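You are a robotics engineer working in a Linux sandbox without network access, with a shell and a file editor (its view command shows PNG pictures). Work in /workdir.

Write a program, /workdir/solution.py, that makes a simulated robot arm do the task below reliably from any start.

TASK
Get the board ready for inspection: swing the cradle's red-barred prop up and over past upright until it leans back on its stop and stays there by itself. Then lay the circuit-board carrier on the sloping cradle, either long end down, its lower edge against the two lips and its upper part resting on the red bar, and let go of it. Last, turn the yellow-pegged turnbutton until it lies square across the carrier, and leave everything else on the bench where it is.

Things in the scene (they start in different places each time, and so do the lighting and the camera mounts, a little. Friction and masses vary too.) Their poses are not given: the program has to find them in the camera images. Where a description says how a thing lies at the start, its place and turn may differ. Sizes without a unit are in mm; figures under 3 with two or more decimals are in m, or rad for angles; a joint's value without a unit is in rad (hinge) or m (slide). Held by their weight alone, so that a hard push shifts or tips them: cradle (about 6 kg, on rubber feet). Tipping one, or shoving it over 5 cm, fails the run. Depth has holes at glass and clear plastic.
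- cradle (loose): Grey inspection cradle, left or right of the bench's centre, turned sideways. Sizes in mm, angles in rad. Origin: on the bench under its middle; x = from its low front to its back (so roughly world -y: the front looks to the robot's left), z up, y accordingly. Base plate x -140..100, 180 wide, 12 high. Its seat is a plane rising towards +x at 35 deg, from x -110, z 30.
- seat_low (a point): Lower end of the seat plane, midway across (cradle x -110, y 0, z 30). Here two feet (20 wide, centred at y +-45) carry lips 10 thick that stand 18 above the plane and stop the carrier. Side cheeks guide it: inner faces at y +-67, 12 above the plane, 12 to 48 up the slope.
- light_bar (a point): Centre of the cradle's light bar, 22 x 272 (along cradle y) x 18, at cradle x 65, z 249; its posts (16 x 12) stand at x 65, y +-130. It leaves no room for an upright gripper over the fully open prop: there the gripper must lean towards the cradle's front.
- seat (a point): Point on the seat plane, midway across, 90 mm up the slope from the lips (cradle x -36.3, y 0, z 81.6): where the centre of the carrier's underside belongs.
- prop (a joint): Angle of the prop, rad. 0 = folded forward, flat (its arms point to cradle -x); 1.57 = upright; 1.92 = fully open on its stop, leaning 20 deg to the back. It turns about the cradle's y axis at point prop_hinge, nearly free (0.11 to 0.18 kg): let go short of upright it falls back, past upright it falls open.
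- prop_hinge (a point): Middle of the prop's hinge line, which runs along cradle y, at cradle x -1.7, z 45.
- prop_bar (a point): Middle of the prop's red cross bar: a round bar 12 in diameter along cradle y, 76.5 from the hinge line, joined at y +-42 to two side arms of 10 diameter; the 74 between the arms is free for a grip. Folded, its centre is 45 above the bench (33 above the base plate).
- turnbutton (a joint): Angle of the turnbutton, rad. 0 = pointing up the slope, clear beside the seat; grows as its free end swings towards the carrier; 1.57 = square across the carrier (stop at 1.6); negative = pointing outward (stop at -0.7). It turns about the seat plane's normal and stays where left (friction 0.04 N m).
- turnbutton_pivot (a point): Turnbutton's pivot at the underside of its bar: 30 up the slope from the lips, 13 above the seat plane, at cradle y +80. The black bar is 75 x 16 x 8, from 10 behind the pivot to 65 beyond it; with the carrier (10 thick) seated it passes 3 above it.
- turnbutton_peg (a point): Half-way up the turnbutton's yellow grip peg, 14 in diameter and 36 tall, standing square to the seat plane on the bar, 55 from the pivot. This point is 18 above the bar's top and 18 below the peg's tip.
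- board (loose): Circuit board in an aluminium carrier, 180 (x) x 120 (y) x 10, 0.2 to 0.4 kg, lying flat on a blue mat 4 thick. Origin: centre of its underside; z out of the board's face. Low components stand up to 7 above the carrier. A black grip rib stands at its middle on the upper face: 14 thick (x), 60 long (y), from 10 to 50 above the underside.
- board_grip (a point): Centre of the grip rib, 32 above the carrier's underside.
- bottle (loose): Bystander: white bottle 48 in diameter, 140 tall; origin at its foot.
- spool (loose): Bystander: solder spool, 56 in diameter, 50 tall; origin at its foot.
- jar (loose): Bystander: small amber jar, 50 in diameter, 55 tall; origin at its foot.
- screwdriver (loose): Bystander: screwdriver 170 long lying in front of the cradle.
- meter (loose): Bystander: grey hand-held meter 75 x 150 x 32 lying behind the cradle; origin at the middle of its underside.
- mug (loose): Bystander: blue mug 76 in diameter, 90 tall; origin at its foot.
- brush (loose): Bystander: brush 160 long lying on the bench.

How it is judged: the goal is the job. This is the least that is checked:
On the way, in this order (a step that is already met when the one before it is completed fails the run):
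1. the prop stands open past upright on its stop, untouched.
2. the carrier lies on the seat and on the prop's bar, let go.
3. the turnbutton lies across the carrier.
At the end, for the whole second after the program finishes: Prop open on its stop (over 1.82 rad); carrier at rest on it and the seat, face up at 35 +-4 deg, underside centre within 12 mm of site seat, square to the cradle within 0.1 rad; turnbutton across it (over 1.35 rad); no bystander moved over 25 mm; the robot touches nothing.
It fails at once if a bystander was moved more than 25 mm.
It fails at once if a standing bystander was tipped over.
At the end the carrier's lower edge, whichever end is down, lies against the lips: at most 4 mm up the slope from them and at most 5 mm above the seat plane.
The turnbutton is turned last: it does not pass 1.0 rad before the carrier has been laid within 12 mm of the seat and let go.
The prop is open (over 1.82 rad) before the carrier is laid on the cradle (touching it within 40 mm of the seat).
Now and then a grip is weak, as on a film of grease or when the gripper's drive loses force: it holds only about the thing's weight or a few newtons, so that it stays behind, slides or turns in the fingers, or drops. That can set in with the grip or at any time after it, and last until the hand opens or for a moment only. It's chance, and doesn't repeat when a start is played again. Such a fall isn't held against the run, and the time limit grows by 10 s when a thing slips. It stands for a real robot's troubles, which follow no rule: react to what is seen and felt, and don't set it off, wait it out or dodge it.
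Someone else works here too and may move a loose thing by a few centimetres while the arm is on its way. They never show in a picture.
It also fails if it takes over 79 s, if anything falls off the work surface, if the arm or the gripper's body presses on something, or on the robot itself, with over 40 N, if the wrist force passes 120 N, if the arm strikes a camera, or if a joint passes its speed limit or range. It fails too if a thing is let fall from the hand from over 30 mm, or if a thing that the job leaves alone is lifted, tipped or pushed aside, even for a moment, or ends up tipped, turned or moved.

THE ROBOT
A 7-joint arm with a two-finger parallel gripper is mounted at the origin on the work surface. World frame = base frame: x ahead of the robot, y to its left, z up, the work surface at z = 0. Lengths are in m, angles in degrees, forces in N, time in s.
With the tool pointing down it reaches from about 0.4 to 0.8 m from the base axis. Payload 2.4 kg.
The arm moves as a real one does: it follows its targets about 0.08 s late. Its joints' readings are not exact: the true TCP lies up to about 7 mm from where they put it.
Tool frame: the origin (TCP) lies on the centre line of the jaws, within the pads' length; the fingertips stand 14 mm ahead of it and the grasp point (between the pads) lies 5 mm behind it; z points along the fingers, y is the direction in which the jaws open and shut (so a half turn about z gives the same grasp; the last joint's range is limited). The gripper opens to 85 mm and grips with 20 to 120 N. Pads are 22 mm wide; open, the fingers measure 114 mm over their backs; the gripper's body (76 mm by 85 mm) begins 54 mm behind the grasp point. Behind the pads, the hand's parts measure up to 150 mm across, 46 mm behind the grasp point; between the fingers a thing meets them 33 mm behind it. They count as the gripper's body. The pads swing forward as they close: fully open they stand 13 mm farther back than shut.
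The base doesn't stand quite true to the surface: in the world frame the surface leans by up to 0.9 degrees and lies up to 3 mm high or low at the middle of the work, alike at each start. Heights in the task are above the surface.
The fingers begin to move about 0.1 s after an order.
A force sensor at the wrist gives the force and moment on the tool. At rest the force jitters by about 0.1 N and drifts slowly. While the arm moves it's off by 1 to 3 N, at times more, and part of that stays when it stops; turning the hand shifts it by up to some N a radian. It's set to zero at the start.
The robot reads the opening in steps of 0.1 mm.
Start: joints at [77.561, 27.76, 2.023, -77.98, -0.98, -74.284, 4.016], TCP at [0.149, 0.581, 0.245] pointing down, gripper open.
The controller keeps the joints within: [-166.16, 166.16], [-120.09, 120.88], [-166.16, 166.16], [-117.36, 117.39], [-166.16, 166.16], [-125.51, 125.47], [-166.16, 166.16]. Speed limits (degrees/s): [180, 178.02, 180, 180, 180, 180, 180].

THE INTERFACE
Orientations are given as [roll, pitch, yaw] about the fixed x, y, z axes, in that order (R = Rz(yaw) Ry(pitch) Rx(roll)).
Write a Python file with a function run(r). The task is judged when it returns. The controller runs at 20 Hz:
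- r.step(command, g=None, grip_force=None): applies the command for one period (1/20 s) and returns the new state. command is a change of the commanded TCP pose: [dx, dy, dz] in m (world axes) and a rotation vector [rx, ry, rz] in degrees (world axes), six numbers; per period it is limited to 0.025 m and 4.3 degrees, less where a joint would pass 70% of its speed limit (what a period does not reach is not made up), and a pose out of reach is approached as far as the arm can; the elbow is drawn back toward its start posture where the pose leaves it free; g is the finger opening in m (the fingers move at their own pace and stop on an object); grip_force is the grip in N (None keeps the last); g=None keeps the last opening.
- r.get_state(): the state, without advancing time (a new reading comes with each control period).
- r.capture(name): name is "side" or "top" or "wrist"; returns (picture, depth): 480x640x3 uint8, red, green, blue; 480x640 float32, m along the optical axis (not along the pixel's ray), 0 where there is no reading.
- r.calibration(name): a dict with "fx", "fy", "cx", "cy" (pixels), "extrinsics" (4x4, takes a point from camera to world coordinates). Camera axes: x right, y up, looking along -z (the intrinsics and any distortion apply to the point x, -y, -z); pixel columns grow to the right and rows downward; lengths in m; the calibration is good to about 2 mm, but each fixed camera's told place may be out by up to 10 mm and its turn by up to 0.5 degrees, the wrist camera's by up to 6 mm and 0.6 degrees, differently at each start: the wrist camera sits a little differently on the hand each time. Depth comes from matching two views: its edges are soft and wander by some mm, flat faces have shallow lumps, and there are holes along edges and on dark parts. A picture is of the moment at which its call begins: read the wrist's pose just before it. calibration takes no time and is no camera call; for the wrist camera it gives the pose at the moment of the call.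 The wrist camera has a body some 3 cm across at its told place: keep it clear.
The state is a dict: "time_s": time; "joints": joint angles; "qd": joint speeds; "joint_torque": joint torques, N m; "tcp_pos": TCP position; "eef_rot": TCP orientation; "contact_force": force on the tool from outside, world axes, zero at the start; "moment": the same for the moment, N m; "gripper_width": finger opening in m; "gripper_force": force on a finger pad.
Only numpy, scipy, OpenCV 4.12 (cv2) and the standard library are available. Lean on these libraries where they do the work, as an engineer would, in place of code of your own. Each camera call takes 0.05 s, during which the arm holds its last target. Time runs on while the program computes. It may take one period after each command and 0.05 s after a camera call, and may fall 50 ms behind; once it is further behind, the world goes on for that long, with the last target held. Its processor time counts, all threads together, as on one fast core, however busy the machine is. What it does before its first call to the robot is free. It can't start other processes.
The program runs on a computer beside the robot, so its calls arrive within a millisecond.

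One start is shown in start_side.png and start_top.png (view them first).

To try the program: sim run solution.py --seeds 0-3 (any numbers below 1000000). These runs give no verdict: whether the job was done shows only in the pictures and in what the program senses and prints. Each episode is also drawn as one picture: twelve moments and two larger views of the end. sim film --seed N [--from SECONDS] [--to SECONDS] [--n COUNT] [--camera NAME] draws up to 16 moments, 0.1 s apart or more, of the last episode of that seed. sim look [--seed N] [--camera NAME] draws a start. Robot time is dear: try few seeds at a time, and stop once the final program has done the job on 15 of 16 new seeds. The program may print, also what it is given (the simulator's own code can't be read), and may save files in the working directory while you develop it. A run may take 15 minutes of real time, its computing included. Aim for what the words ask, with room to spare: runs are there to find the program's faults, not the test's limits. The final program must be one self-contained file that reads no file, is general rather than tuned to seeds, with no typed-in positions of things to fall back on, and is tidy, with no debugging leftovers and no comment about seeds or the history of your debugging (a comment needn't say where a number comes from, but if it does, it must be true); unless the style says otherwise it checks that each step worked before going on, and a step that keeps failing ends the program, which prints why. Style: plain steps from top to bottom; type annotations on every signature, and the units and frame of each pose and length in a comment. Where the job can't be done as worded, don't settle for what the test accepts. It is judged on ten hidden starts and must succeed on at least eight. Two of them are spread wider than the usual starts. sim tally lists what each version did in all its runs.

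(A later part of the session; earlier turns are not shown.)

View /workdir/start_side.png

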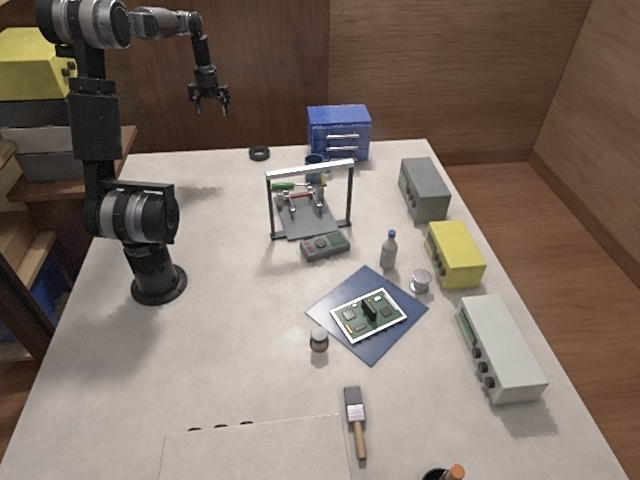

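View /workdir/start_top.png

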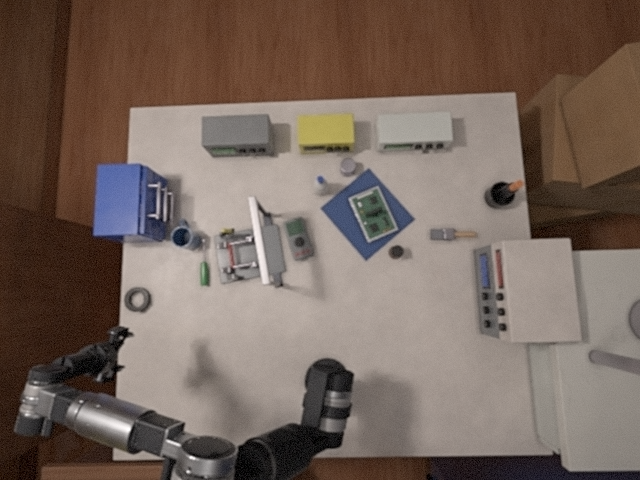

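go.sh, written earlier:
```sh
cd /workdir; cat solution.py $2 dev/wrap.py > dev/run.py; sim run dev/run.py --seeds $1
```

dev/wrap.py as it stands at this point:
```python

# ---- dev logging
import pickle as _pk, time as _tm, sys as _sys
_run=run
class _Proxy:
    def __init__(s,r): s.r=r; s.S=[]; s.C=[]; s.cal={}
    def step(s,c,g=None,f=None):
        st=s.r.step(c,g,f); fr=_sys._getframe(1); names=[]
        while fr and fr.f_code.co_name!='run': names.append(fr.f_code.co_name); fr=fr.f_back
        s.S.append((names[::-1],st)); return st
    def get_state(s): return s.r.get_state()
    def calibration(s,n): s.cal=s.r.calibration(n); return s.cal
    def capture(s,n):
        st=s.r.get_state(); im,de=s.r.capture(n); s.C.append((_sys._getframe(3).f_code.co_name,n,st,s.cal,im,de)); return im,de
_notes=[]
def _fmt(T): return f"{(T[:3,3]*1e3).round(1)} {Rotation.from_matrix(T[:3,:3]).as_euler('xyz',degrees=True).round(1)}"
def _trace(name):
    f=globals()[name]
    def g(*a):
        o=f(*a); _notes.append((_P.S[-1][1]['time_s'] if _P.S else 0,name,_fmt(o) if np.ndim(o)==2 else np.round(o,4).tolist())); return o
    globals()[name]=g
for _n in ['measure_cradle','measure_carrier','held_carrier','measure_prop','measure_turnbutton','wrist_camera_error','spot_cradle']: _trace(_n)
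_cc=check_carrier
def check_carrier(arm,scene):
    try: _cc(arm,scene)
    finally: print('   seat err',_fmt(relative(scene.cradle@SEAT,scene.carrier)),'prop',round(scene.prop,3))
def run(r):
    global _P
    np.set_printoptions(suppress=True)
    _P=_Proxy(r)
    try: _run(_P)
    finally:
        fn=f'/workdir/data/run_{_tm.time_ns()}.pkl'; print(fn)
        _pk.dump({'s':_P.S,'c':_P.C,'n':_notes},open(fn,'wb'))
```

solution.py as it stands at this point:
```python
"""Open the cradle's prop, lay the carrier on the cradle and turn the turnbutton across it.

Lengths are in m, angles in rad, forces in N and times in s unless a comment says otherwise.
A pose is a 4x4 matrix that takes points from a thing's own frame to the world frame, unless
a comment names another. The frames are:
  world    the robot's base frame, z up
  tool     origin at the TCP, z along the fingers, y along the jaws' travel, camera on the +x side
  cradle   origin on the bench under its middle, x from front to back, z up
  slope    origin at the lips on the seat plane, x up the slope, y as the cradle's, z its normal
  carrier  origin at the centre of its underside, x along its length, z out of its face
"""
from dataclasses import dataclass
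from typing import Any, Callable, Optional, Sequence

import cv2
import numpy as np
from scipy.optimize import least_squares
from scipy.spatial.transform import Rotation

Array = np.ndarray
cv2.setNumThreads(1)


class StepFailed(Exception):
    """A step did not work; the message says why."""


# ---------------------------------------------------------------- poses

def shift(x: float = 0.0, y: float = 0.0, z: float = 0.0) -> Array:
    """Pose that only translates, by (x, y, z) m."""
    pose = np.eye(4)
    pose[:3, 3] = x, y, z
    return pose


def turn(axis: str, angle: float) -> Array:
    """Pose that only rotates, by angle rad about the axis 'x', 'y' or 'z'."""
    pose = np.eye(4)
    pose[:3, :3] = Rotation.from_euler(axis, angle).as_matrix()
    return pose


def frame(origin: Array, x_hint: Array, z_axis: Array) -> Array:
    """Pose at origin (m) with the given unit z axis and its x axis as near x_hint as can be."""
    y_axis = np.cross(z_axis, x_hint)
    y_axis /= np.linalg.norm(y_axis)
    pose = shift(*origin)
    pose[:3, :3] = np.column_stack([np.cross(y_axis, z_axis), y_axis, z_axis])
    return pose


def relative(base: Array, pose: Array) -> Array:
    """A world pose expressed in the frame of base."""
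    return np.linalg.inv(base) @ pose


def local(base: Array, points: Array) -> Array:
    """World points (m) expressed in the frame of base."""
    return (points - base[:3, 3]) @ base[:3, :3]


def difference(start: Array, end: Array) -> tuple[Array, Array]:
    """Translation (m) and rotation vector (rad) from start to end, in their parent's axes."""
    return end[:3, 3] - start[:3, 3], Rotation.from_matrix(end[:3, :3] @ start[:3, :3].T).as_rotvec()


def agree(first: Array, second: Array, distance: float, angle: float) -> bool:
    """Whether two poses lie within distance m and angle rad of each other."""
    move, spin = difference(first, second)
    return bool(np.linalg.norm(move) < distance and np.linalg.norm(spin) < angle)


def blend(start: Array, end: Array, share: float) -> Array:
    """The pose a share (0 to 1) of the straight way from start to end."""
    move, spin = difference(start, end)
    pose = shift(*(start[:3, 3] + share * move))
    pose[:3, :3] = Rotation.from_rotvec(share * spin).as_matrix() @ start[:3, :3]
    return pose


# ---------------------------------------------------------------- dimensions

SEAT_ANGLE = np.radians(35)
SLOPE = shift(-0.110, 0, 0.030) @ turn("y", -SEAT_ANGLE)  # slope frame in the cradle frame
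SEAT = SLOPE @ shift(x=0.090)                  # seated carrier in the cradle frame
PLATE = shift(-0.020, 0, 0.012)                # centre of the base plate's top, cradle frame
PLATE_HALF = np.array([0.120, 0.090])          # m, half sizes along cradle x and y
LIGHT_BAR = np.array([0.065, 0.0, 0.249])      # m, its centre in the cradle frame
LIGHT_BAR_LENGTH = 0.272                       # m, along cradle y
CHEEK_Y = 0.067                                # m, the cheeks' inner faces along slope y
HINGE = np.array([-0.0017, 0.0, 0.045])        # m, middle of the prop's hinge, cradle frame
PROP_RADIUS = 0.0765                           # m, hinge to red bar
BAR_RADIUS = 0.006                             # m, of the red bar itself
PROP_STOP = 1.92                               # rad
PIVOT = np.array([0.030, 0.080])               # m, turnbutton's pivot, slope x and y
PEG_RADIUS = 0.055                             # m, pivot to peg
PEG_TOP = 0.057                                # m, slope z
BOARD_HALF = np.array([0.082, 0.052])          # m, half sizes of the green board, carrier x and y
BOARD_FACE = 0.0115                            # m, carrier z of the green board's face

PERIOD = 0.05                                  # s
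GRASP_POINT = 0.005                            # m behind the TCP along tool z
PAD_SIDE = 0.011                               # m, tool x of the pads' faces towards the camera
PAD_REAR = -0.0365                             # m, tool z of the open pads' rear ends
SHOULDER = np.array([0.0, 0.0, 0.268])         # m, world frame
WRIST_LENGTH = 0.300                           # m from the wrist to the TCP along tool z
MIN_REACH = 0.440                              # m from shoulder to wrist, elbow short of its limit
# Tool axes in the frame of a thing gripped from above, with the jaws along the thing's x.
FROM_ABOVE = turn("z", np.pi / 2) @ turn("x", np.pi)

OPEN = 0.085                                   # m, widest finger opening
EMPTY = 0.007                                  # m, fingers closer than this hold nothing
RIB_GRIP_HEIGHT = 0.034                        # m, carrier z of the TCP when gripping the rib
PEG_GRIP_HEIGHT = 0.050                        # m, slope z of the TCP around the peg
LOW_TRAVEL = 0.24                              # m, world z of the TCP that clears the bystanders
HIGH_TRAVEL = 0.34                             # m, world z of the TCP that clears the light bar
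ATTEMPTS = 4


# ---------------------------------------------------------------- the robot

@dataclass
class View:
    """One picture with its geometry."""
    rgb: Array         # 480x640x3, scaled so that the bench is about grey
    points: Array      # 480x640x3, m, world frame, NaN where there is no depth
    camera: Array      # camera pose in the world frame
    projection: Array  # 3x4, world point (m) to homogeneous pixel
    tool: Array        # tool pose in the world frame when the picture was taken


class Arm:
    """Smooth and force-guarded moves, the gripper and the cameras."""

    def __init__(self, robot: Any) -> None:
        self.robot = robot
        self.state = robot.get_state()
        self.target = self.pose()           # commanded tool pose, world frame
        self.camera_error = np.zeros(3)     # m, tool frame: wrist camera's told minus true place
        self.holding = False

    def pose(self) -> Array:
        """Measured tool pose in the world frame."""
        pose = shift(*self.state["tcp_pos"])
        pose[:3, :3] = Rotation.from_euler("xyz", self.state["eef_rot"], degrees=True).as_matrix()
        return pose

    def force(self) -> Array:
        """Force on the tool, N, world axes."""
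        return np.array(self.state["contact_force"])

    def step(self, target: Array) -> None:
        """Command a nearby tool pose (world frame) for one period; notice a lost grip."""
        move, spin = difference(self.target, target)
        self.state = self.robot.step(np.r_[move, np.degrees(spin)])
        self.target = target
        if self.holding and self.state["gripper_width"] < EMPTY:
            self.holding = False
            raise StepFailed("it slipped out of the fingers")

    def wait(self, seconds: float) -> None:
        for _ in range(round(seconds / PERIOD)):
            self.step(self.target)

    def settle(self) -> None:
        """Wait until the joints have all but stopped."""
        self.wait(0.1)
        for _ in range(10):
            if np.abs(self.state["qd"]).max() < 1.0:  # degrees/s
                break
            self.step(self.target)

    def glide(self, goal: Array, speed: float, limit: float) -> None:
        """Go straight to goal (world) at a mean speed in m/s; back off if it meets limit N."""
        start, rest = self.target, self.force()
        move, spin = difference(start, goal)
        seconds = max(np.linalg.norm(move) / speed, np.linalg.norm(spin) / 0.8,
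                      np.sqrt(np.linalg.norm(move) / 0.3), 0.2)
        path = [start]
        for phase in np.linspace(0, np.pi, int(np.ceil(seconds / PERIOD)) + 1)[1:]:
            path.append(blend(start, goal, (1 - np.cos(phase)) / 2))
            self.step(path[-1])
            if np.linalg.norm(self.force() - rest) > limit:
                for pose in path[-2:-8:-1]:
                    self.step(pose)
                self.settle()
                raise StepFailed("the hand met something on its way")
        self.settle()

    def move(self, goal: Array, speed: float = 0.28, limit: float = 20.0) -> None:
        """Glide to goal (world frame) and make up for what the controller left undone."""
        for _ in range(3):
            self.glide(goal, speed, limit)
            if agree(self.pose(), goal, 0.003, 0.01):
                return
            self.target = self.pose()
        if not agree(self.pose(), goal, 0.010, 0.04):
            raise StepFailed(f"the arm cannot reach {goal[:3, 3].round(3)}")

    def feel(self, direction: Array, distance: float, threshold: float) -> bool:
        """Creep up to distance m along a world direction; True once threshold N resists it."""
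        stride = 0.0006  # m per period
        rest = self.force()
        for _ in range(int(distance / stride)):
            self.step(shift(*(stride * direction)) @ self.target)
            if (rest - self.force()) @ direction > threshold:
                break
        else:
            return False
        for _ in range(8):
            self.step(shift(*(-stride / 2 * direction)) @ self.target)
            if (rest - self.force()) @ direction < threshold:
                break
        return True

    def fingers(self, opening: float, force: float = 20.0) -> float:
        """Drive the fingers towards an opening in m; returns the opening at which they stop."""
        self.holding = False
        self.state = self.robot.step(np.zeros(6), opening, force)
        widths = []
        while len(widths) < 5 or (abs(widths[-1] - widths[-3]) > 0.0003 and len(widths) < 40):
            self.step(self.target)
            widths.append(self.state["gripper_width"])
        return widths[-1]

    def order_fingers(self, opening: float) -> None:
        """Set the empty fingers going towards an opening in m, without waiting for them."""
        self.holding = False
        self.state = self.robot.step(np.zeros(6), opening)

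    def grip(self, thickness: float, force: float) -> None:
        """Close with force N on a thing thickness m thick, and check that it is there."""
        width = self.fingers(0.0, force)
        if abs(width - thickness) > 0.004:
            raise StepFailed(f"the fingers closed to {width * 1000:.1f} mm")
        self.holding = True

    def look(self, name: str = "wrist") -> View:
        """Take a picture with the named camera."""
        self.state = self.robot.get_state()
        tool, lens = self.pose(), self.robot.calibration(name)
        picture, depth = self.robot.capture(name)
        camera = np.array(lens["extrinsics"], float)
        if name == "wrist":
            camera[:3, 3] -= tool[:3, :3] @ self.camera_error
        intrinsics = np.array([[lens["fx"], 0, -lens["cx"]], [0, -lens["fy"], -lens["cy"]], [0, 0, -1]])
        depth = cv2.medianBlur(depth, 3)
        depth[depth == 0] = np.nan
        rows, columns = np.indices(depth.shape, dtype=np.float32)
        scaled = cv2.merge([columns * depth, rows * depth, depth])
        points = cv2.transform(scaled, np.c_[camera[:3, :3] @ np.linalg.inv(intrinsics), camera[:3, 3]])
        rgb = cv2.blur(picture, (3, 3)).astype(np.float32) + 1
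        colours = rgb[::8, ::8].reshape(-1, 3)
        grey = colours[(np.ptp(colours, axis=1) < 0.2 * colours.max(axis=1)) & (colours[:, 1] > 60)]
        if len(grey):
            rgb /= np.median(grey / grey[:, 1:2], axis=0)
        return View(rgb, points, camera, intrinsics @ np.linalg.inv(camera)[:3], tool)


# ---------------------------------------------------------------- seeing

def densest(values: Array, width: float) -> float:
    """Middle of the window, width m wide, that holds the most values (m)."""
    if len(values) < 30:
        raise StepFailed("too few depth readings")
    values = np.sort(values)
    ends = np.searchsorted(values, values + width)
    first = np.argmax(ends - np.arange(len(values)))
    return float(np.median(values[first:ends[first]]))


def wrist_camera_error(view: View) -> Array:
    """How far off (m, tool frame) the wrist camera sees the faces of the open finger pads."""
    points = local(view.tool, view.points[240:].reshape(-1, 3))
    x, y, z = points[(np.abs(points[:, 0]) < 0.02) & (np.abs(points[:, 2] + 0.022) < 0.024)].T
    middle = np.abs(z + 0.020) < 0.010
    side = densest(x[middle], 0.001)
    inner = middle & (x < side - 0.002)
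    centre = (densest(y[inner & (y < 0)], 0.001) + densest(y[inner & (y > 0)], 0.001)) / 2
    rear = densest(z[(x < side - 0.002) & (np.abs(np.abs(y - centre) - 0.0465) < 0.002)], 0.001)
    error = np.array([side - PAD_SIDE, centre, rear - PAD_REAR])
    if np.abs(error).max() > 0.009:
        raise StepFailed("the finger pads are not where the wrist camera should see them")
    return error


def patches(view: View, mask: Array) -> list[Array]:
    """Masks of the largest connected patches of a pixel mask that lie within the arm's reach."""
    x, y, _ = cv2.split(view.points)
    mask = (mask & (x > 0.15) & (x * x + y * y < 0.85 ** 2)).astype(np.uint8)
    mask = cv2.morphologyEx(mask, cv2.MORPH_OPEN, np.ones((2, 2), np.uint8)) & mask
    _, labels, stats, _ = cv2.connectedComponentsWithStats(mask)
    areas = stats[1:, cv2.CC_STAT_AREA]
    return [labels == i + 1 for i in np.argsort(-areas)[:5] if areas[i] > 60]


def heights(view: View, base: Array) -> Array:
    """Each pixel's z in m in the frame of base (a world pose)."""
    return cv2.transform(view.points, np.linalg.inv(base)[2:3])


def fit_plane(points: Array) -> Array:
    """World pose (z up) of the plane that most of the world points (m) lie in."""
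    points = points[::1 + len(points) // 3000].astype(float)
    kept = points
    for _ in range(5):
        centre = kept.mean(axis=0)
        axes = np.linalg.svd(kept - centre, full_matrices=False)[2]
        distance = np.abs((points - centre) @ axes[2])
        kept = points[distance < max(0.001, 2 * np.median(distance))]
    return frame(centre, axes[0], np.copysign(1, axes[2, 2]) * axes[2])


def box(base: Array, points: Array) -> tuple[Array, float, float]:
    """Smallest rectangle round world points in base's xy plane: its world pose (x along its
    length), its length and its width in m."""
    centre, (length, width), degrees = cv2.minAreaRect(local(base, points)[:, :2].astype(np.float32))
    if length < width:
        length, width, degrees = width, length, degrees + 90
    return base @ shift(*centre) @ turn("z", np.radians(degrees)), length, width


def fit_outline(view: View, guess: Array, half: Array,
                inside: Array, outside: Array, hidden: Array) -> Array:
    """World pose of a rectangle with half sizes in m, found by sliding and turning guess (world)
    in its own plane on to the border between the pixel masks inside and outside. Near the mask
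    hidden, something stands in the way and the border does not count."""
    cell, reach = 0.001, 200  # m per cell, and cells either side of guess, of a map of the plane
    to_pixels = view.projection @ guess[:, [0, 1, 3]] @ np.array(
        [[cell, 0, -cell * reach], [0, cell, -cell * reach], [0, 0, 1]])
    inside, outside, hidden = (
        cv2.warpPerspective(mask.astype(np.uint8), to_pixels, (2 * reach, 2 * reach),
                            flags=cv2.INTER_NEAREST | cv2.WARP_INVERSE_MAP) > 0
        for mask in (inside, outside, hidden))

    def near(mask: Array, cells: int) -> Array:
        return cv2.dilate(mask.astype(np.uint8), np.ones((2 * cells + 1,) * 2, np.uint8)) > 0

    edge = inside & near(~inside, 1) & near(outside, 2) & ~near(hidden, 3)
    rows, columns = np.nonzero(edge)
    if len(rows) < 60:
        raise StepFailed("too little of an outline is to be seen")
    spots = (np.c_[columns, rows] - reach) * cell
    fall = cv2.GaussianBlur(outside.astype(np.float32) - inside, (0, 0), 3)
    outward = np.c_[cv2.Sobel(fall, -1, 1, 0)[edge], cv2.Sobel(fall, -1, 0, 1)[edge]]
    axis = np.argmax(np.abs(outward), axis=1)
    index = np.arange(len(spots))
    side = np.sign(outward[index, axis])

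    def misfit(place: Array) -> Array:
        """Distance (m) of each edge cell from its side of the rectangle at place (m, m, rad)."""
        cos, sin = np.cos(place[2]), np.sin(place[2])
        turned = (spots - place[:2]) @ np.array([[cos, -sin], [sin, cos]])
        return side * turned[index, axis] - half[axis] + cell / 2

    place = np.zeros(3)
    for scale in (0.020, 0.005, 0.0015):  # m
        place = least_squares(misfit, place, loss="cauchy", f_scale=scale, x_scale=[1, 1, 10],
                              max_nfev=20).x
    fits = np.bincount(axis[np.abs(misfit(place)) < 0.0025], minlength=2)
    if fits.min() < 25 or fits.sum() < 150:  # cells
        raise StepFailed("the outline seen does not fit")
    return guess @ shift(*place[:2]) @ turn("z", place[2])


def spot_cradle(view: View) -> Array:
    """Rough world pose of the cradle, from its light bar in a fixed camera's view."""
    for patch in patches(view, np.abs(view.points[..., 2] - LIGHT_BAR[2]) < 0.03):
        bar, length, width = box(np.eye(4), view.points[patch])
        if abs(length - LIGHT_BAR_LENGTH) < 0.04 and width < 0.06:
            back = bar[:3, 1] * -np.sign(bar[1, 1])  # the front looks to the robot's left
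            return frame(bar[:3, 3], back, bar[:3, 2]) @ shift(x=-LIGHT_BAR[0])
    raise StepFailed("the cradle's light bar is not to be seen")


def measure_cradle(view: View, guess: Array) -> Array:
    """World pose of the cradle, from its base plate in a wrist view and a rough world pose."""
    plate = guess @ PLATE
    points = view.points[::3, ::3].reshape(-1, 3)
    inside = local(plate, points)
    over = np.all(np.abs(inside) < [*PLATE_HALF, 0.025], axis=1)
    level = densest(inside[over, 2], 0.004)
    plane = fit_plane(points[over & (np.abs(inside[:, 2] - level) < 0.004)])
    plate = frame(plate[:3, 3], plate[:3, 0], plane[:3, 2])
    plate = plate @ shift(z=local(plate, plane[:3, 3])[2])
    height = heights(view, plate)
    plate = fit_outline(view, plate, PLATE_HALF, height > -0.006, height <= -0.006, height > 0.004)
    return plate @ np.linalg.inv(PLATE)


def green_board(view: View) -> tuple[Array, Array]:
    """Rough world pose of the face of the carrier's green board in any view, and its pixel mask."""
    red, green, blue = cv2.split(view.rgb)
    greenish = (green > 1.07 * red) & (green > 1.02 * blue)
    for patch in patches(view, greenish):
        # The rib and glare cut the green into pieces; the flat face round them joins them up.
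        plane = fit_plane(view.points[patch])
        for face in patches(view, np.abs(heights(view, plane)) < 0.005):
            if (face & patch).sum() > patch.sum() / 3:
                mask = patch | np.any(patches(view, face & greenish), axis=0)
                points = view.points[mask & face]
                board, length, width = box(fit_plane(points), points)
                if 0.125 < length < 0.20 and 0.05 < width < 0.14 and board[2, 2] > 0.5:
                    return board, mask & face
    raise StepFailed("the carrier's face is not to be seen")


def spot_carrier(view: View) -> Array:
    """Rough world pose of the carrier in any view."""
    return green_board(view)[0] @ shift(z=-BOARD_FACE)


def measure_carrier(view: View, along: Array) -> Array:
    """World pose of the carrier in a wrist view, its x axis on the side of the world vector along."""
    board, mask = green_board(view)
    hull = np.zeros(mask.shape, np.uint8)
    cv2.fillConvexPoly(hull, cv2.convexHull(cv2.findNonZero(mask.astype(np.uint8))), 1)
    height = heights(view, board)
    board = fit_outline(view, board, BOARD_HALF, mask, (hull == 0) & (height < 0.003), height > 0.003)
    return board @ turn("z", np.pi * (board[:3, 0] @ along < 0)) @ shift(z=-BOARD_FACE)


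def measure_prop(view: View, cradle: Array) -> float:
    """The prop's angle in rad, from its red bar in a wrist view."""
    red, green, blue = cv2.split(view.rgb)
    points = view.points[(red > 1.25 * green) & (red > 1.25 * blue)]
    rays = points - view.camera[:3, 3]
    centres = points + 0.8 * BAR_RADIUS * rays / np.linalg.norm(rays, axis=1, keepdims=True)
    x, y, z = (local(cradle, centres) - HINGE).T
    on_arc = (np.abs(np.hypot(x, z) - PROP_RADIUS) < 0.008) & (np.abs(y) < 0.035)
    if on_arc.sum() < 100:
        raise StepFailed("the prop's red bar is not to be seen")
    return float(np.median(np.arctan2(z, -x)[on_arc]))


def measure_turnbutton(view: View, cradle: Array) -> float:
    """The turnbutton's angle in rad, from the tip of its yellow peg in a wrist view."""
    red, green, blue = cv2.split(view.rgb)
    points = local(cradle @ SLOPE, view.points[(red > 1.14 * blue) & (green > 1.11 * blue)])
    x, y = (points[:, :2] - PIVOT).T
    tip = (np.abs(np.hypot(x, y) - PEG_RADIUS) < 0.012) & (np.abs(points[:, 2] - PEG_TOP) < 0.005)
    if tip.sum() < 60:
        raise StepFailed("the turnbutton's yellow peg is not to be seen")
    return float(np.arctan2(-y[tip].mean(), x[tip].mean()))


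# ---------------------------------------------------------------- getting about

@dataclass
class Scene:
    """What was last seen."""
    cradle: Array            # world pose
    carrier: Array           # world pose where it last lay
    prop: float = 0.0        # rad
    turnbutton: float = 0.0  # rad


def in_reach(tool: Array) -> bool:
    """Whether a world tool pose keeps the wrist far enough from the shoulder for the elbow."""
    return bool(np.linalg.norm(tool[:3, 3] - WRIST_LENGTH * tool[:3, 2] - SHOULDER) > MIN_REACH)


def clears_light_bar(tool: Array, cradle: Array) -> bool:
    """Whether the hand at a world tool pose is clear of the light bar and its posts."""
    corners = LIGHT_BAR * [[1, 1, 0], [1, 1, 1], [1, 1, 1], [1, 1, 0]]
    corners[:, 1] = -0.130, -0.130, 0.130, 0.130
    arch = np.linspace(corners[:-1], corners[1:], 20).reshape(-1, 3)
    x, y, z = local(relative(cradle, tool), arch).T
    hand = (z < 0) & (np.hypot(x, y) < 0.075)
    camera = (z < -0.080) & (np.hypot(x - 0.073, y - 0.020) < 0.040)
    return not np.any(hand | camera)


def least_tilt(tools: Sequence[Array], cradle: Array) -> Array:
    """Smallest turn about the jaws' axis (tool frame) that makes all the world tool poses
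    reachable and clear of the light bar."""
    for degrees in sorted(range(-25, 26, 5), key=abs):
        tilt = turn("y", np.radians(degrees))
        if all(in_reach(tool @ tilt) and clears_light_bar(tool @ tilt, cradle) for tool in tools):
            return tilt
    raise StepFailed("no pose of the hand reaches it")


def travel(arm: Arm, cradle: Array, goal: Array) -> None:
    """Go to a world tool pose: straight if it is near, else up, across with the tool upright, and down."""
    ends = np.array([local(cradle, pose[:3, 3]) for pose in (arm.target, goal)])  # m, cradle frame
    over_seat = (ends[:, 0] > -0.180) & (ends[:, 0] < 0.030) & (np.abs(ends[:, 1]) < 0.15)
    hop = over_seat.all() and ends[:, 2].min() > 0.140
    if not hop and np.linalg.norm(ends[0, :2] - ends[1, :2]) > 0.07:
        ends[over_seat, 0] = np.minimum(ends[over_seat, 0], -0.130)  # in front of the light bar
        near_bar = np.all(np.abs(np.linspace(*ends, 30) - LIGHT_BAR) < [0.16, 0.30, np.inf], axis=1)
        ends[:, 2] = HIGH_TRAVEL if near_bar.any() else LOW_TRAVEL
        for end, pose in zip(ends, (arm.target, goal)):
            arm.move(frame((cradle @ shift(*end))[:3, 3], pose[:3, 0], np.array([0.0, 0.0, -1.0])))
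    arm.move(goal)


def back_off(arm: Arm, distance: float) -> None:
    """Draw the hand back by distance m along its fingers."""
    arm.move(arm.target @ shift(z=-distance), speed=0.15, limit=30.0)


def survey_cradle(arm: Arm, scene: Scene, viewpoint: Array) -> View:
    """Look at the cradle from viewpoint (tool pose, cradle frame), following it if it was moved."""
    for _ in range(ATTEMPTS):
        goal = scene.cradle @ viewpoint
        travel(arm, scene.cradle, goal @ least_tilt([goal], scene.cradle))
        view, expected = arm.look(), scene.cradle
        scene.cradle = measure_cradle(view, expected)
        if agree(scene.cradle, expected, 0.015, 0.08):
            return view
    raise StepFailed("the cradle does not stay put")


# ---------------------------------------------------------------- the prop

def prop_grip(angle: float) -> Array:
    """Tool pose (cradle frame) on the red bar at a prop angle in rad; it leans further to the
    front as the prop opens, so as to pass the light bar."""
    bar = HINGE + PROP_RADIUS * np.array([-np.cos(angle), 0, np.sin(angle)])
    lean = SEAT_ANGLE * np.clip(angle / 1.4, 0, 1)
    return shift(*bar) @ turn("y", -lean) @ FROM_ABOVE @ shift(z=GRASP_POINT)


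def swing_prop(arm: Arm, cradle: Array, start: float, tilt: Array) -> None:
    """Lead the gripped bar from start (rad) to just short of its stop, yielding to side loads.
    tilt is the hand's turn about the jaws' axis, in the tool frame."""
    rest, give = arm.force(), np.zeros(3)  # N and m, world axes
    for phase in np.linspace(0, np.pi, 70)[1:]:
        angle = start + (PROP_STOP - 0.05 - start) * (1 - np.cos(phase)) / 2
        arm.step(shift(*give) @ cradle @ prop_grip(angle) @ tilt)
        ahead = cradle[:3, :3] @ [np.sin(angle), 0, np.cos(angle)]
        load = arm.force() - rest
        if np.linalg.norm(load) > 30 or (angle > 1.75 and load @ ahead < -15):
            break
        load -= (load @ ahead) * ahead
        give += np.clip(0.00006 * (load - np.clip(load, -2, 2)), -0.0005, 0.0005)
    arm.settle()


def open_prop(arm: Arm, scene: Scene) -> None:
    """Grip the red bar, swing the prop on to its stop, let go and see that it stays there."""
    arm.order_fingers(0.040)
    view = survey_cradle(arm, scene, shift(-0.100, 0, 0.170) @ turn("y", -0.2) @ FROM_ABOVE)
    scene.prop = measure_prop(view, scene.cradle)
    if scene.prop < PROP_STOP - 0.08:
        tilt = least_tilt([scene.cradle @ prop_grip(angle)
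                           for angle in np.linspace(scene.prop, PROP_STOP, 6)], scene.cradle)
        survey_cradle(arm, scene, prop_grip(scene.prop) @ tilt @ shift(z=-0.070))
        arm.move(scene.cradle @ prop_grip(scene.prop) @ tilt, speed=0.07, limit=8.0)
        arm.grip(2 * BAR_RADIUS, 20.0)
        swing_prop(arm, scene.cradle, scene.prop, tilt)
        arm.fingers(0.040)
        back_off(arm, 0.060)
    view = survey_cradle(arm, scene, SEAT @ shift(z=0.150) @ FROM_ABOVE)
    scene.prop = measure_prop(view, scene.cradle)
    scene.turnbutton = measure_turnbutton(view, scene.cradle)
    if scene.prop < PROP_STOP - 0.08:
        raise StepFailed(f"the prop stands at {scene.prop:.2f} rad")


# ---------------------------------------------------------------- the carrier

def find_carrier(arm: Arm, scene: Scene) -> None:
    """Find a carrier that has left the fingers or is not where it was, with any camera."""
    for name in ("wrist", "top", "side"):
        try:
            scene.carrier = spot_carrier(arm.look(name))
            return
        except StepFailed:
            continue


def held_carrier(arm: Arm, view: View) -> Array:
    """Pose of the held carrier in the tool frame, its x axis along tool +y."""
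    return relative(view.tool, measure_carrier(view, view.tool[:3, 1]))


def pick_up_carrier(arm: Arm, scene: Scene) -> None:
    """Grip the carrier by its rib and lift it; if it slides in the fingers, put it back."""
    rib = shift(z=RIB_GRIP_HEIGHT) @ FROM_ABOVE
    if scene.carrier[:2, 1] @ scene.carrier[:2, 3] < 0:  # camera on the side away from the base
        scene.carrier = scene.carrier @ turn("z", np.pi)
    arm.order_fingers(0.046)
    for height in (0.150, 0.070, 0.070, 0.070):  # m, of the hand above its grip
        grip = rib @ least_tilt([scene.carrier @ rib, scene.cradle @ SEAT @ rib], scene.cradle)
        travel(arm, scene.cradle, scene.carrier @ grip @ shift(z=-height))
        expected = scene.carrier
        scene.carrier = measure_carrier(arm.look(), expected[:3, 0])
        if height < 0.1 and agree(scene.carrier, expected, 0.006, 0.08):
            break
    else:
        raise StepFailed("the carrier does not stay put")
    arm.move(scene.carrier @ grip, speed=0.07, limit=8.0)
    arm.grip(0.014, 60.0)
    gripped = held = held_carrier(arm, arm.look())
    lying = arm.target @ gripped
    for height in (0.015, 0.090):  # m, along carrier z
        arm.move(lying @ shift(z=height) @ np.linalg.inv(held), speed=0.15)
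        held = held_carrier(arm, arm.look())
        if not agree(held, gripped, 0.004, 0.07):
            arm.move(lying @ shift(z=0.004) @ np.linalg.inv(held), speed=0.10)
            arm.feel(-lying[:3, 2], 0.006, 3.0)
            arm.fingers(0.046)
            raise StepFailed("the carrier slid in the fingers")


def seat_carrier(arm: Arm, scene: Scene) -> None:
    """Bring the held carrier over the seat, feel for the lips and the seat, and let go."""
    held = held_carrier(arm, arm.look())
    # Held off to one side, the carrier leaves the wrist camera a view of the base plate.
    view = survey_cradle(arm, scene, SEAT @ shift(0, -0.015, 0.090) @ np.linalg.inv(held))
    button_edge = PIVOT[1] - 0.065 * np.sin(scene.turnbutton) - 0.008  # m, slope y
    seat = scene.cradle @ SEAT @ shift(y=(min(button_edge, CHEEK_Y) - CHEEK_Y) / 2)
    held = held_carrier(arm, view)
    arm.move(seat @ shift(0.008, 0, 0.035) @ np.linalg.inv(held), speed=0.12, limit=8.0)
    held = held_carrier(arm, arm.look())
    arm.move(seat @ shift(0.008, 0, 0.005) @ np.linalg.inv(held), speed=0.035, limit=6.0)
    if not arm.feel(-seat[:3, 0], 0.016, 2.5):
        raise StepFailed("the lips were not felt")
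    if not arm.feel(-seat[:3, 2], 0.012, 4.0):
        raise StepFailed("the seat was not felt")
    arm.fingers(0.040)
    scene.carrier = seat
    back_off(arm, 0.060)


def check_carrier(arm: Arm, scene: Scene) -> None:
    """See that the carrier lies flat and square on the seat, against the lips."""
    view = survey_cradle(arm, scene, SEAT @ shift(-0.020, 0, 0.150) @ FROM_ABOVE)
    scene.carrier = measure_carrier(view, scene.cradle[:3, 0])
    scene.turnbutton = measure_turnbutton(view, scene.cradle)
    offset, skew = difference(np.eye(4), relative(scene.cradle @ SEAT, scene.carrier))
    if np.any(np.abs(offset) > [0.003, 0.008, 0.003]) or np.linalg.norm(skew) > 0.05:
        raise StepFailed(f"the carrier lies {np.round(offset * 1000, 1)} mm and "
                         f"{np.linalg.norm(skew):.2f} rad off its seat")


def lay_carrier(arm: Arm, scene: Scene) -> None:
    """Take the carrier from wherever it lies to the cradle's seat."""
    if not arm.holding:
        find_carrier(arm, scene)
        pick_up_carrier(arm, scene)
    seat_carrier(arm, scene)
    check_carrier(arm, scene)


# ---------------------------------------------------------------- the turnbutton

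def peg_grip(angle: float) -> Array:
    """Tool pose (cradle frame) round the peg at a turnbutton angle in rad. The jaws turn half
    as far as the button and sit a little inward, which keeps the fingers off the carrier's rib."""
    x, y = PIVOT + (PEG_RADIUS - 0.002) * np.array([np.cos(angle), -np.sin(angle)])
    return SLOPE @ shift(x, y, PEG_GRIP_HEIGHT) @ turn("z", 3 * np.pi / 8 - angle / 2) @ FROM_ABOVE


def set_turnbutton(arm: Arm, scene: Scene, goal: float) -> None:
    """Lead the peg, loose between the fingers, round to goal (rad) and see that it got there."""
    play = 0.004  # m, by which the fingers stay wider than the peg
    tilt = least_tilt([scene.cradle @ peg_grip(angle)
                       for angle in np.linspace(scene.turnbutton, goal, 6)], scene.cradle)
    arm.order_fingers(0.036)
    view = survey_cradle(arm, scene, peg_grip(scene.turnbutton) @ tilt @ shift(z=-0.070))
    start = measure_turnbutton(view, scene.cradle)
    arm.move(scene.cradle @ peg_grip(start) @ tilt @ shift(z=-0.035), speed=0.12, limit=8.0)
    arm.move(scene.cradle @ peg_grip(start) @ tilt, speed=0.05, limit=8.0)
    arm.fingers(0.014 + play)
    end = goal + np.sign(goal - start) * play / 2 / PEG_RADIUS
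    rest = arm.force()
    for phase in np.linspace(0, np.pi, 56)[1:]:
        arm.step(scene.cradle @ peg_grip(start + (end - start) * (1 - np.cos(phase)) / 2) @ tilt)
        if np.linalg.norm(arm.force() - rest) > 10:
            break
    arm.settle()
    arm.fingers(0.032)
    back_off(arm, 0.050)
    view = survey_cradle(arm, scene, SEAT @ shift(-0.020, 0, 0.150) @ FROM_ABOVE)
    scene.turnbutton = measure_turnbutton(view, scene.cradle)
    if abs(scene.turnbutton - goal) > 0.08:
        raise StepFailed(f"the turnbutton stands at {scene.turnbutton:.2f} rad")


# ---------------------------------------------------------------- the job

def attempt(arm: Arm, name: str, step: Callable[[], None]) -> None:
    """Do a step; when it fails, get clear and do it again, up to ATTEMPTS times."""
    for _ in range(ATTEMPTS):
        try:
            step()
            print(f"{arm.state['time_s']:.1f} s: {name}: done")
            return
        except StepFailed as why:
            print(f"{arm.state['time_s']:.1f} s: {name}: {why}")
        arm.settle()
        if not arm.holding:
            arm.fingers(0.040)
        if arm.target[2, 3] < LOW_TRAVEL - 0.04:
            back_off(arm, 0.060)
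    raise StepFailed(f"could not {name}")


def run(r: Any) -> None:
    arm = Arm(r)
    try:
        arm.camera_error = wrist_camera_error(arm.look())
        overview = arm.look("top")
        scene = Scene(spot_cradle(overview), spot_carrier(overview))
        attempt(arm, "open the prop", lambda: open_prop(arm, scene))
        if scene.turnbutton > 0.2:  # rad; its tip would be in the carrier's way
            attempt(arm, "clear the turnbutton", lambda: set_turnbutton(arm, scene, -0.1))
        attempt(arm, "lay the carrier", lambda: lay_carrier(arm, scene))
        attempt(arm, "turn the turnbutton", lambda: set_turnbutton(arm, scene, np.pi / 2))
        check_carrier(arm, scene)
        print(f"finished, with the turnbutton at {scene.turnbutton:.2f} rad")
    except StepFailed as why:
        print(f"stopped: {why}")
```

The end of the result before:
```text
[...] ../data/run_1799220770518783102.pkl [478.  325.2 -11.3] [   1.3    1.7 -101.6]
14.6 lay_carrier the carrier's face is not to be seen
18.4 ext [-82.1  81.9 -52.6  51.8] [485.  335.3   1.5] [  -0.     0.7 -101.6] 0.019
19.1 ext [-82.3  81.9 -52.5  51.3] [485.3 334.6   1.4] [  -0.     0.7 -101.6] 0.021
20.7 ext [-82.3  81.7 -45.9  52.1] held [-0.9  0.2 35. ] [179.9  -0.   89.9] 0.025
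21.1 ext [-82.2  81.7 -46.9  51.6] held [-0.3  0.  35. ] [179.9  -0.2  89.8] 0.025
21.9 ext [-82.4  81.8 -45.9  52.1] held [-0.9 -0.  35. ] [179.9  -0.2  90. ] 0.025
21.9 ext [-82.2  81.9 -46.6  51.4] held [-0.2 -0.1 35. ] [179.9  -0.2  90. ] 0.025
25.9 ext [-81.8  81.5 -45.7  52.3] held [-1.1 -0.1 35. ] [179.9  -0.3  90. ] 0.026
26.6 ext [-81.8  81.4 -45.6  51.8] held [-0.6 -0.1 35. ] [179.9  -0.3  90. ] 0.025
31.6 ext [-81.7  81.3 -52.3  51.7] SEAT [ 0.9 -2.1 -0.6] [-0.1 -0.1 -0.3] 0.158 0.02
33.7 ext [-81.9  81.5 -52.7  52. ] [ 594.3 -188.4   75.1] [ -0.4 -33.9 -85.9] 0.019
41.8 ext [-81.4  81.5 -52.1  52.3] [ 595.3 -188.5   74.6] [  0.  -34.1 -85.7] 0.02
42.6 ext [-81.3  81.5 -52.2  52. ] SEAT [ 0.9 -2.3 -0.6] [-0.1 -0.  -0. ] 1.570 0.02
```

```bash
cd /workdir; cat > dev/ed.py <<'E'
s=open('/workdir/solution.py').read()
def rep(a,b):
    global s
    assert s.count(a)>=1,a
    s=s.replace(a,b)
def between(a,b,new):
    global s
    i=s.index(a); j=s.index(b,i); s=s[:i]+new+s[j:]
def get(): return s
def save(): open('/workdir/solution.py','w').write(s)
E
cd dev; python3 - <<'E'
from ed import *
rep("MIN_REACH = 0.440                              # m from shoulder to wrist, elbow short of its limit\n",
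    "REACH = (0.440, 0.805)                         # m from shoulder to wrist that leave the elbow room\n")
rep("LOW_TRAVEL = 0.24 ","LOW_TRAVEL = 0.22 ")
rep("ATTEMPTS = 4\n","""# Tool pose in the cradle frame from which the wrist camera sees all of the cradle's parts.
OVERVIEW = shift(-0.095, 0.010, 0.200) @ turn("y", -0.3) @ FROM_ABOVE
ATTEMPTS = 4
""")
rep("OPEN = 0.085                                   # m, widest finger opening\n","")
rep("stride = 0.0006","stride = 0.0005")
between("def measure_turnbutton(","# ------",'''def measure_peg(view: View, cradle: Array) -> Array:
    """Centre of the yellow peg's tip in a wrist view: m, slope x and y."""
    red, green, blue = cv2.split(view.rgb)
    points = local(cradle @ SLOPE, view.points[(red > 1.14 * blue) & (green > 1.11 * blue)])
    radius = np.linalg.norm(points[:, :2] - PIVOT, axis=1)
    tip = (np.abs(radius - PEG_RADIUS) < 0.025) & (np.abs(points[:, 2] - PEG_TOP) < 0.005)
    if tip.sum() < 60:
        raise StepFailed("the turnbutton's yellow peg is not to be seen")
    return points[tip, :2].mean(axis=0)


def measure_turnbutton(view: View, cradle: Array) -> float:
    """The turnbutton's angle in rad, in a wrist view."""
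    x, y = measure_peg(view, cradle) - PIVOT
    return float(np.arctan2(-y, x))


''')
between("def in_reach(","def clears_light_bar(",'''def beyond_reach(tool: Array) -> float:
    """By how many m a world tool pose puts the wrist too near the shoulder or too far from it."""
    distance = np.linalg.norm(tool[:3, 3] - WRIST_LENGTH * tool[:3, 2] - SHOULDER)
    return float(max(REACH[0] - distance, distance - REACH[1], 0.0))


''')
between("def least_tilt(","def travel(",'''def least_tilt(tools: Sequence[Array], cradle: Array) -> Array:
    """Smallest turn about the jaws' axis (tool frame) that keeps all the world tool poses clear
    of the light bar and brings them within reach, or nearest to it."""
    tilts = [turn("y", np.radians(degrees)) for degrees in sorted(range(-25, 26, 5), key=abs)]
    tilts.sort(key=lambda tilt: max(beyond_reach(tool @ tilt) for tool in tools))
    for tilt in tilts:
        if all(clears_light_bar(tool @ tilt, cradle) for tool in tools):
            return tilt
    raise StepFailed("the light bar is in the hand's way")


''')
rep("def survey_cradle(arm: Arm, scene: Scene, viewpoint: Array) -> View:","def survey_cradle(arm: Arm, scene: Scene, viewpoint: Array = OVERVIEW) -> View:")
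rep('survey_cradle(arm, scene, shift(-0.100, 0, 0.170) @ turn("y", -0.2) @ FROM_ABOVE)','survey_cradle(arm, scene)')
rep('survey_cradle(arm, scene, SEAT @ shift(z=0.150) @ FROM_ABOVE)','survey_cradle(arm, scene)')
rep('survey_cradle(arm, scene, SEAT @ shift(-0.020, 0, 0.150) @ FROM_ABOVE)','survey_cradle(arm, scene)')
rep('''        grip = rib @ least_tilt([scene.carrier @ rib, scene.cradle @ SEAT @ rib], scene.cradle)
''','''        stations = scene.carrier, scene.cradle @ SEAT, scene.cradle @ ABOVE_SEAT
        grip = rib @ least_tilt([station @ rib for station in stations], scene.cradle)
''')
rep('''    # Held off to one side, the carrier leaves the wrist camera a view of the base plate.
    view = survey_cradle(arm, scene, SEAT @ shift(0, -0.015, 0.090) @ np.linalg.inv(held))
''','''    view = survey_cradle(arm, scene, ABOVE_SEAT @ np.linalg.inv(held))
''')
rep("ATTEMPTS = 4\n","""# Carrier pose in the cradle frame that leaves the wrist camera a view of the base plate.
ABOVE_SEAT = SEAT @ shift(0, -0.015, 0.090)
ATTEMPTS = 4
""")
between("def peg_grip(","# ------",'''def peg_place(angle: float, radius: float = PEG_RADIUS) -> Array:
    """Slope x and y (m) of the point radius m along the turnbutton when it stands at angle rad."""
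    return PIVOT + radius * np.array([np.cos(angle), -np.sin(angle)])


def peg_grip(angle: float) -> Array:
    """Tool pose (slope frame) round the peg at a turnbutton angle in rad. The jaws turn half
    as far as the button and sit a little inward, which keeps the fingers off the carrier's rib."""
    x, y = peg_place(angle, PEG_RADIUS - 0.002)
    return shift(x, y, PEG_GRIP_HEIGHT) @ turn("z", 3 * np.pi / 8 - angle / 2) @ FROM_ABOVE


def set_turnbutton(arm: Arm, scene: Scene, goal: float) -> None:
    """Lead the peg, loose between the fingers, round to goal (rad) and see that it got there."""
    play = 0.004  # m, by which the fingers stay wider than the peg
    arm.order_fingers(0.036)
    view = survey_cradle(arm, scene)
    start = measure_turnbutton(view, scene.cradle)
    slope, above = scene.cradle @ SLOPE, shift(z=0.055)
    tilt = least_tilt([slope @ above @ peg_grip(start)]
                      + [slope @ peg_grip(angle) for angle in np.linspace(start, goal, 6)], scene.cradle)
    travel(arm, scene.cradle, slope @ above @ peg_grip(start) @ tilt)
    miss = measure_peg(arm.look(), scene.cradle) - peg_place(start)  # m, slope x and y
    if np.linalg.norm(miss) > 0.008:
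        raise StepFailed("the peg is no longer where it was")
    slope = slope @ shift(*miss)
    arm.move(slope @ peg_grip(start) @ tilt, speed=0.05, limit=8.0)
    arm.fingers(PEG_DIAMETER + play)
    end = goal + np.sign(goal - start) * play / 2 / PEG_RADIUS
    rest = arm.force()
    for share in eased(3.0):
        arm.step(slope @ peg_grip(start + share * (end - start)) @ tilt)
        if np.linalg.norm(arm.force() - rest) > 10:
            break
    arm.settle()
    arm.fingers(0.032)
    arm.move(shift(*(0.060 * slope[:3, 2])) @ arm.target, speed=0.15)
    view = survey_cradle(arm, scene)
    scene.turnbutton = measure_turnbutton(view, scene.cradle)
    if abs(scene.turnbutton - goal) > 0.08:
        raise StepFailed(f"the turnbutton stands at {scene.turnbutton:.2f} rad")


''')
rep("PEG_TOP = ","PEG_DIAMETER = 0.014                           # m\nPEG_TOP = ")
rep("arm.grip(0.014, 60.0)","arm.grip(RIB_THICKNESS, 60.0)")
rep("BOARD_HALF = ","RIB_THICKNESS = 0.014                          # m\nBOARD_HALF = ")
rep('''@dataclass
class View:''','''def eased(seconds: float) -> Array:
    """Shares (0 to 1) of a move that starts and ends gently, one for each period."""
    return (1 - np.cos(np.linspace(0, np.pi, int(np.ceil(seconds / PERIOD)) + 1)[1:])) / 2


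@dataclass
class View:''')
rep('''        for phase in np.linspace(0, np.pi, int(np.ceil(seconds / PERIOD)) + 1)[1:]:
            path.append(blend(start, goal, (1 - np.cos(phase)) / 2))''','''        for share in eased(seconds):
            path.append(blend(start, goal, share))''')
rep('''    for phase in np.linspace(0, np.pi, 70)[1:]:
        angle = start + (PROP_STOP - 0.05 - start) * (1 - np.cos(phase)) / 2''','''    for share in eased(3.5):
        angle = start + share * (PROP_STOP - 0.05 - start)''')
between("    for _ in range(ATTEMPTS):\n        try:",'    raise StepFailed(f"could not','''    for count in range(ATTEMPTS):
        try:
            if count:
                get_clear(arm)
            step()
            print(f"{arm.state['time_s']:.1f} s: {name}: done")
            return
        except StepFailed as why:
            print(f"{arm.state['time_s']:.1f} s: {name}: {why}")
''')
rep("def attempt(",'''def get_clear(arm: Arm) -> None:
    """After a failure: come to rest, open the fingers unless they hold something, and draw back."""
    arm.settle()
    if not arm.holding:
        arm.fingers(0.040)
    if arm.target[2, 3] < 0.16:  # m, world z
        back_off(arm, 0.060)


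def attempt(''')
rep("np.any(np.abs(offset) > [0.003, 0.008, 0.003])","np.any(np.abs(offset) > [0.0035, 0.008, 0.003])")
save()
E
sed -i "s/'measure_turnbutton',/'measure_turnbutton','measure_peg','least_tilt',/" wrap.py
bash go.sh 35,19,39,12,37,18
```

```text
seed 35: ran (47.4 s, 0.05 s of it while the program computed)
  peaks (forces smoothed over 0.04 s; joint_speed as a share of its limit): {'wrist_N': 13.85, 'joint_speed': 0.33}
  printed:
    12.2 s: open the prop: done
       seat err [-0.8 -2.1 -0. ] [0. 0. 0.] prop 1.911
    34.6 s: lay the carrier: done
    45.1 s: turn the turnbutton: done
       seat err [-0.7 -2.3 -0.1] [-0.   0.   0.1] prop 1.911
    finished, with the turnbutton at 1.55 rad
    /workdir/data/run_1799220966622984907.pkl
seed 19: ran (43.5 s)
  peaks (forces smoothed over 0.04 s; joint_speed as a share of its limit): {'wrist_N': 10.13, 'joint_speed': 0.6}
  printed:
    12.9 s: open the prop: done
       seat err [-0.5 -0.9  0. ] [ 0.   0.1 -0.4] prop 1.909
    30.9 s: lay the carrier: done
    41.3 s: turn the turnbutton: done
       seat err [-0.5 -0.8  0.1] [ 0.   0.1 -0.5] prop 1.909
    finished, with the turnbutton at 1.57 rad
    /workdir/data/run_1799220966273861927.pkl
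seed 39: ran (47.05 s, 0.05 s of it while the program computed)
  peaks (forces smoothed over 0.04 s; joint_speed as a share of its limit): {'wrist_N': 9.08, 'joint_speed': 0.36}
  printed:
    12.4 s: open the prop: done
       seat err [-0.9 -0.8 -0.1] [ 0.   0.  -0.2] prop 1.903
    34.2 s: lay the carrier: done
    44.8 s: turn the turnbutton: done
       seat err [-1.2 -0.8 -0.1] [-0.  -0.  -0.3] prop 1.903
    finished, with the turnbutton at 1.55 rad
    /workdir/data/run_1799220964839083611.pkl
seed 12: ran (45.15 s)
  peaks (forces smoothed over 0.04 s; joint_speed as a share of its limit): {'wrist_N': 9.83, 'joint_speed': 0.45}
  printed:
    12.4 s: open the prop: done
       seat err [ 0.3 -0.8  0.1] [-0.1 -0.  -0.1] prop 1.909
    32.1 s: lay the carrier: done
    43.0 s: turn the turnbutton: done
       seat err [-0.8 -0.2  0.1] [-0.1  0.  -0.3] prop 1.909
    finished, with the turnbutton at 1.55 rad
    /workdir/data/run_1799220966429889419.pkl
seed 37: ran (47.1 s)
  peaks (forces smoothed over 0.04 s; joint_speed as a share of its limit): {'wrist_N': 9.55, 'joint_speed': 0.47}
  printed:
    12.1 s: open the prop: done
       seat err [-2.   0.3 -0.1] [ 0.   0.  -0.2] prop 1.906
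    34.2 s: lay the carrier: done
    44.9 s: turn the turnbutton: done
       seat err [-2.   0.3 -0.1] [-0.1  0.1 -0.3] prop 1.906
    finished, with the turnbutton at 1.56 rad
    /workdir/data/run_1799221000637349986.pkl
seed 18: ran (47.15 s)
  peaks (forces smoothed over 0.04 s; joint_speed as a share of its limit): {'wrist_N': 9.37, 'joint_speed': 0.39}
  printed:
    12.5 s: open the prop: done
       seat err [-0.2 -0.7  0.2] [-0.2 -0.  -0.2] prop 1.908
    34.1 s: lay the carrier: done
    45.0 s: turn the turnbutton: done
       seat err [-0.9 -0.7  0.1] [-0.1  0.  -0.3] prop 1.908
    finished, with the turnbutton at 1.56 rad
    /workdir/data/run_1799221006432256611.pkl
seed 12 drawn, picture: /workdir/pics/film_21_12.png
seed 18 drawn, picture: /workdir/pics/film_21_18.png
seed 19 drawn, picture: /workdir/pics/film_21_19.png
seed 35 drawn, picture: /workdir/pics/film_21_35.png
seed 37 drawn, picture: /workdir/pics/film_21_37.png
seed 39 drawn, picture: /workdir/pics/film_21_39.png
6 run
```

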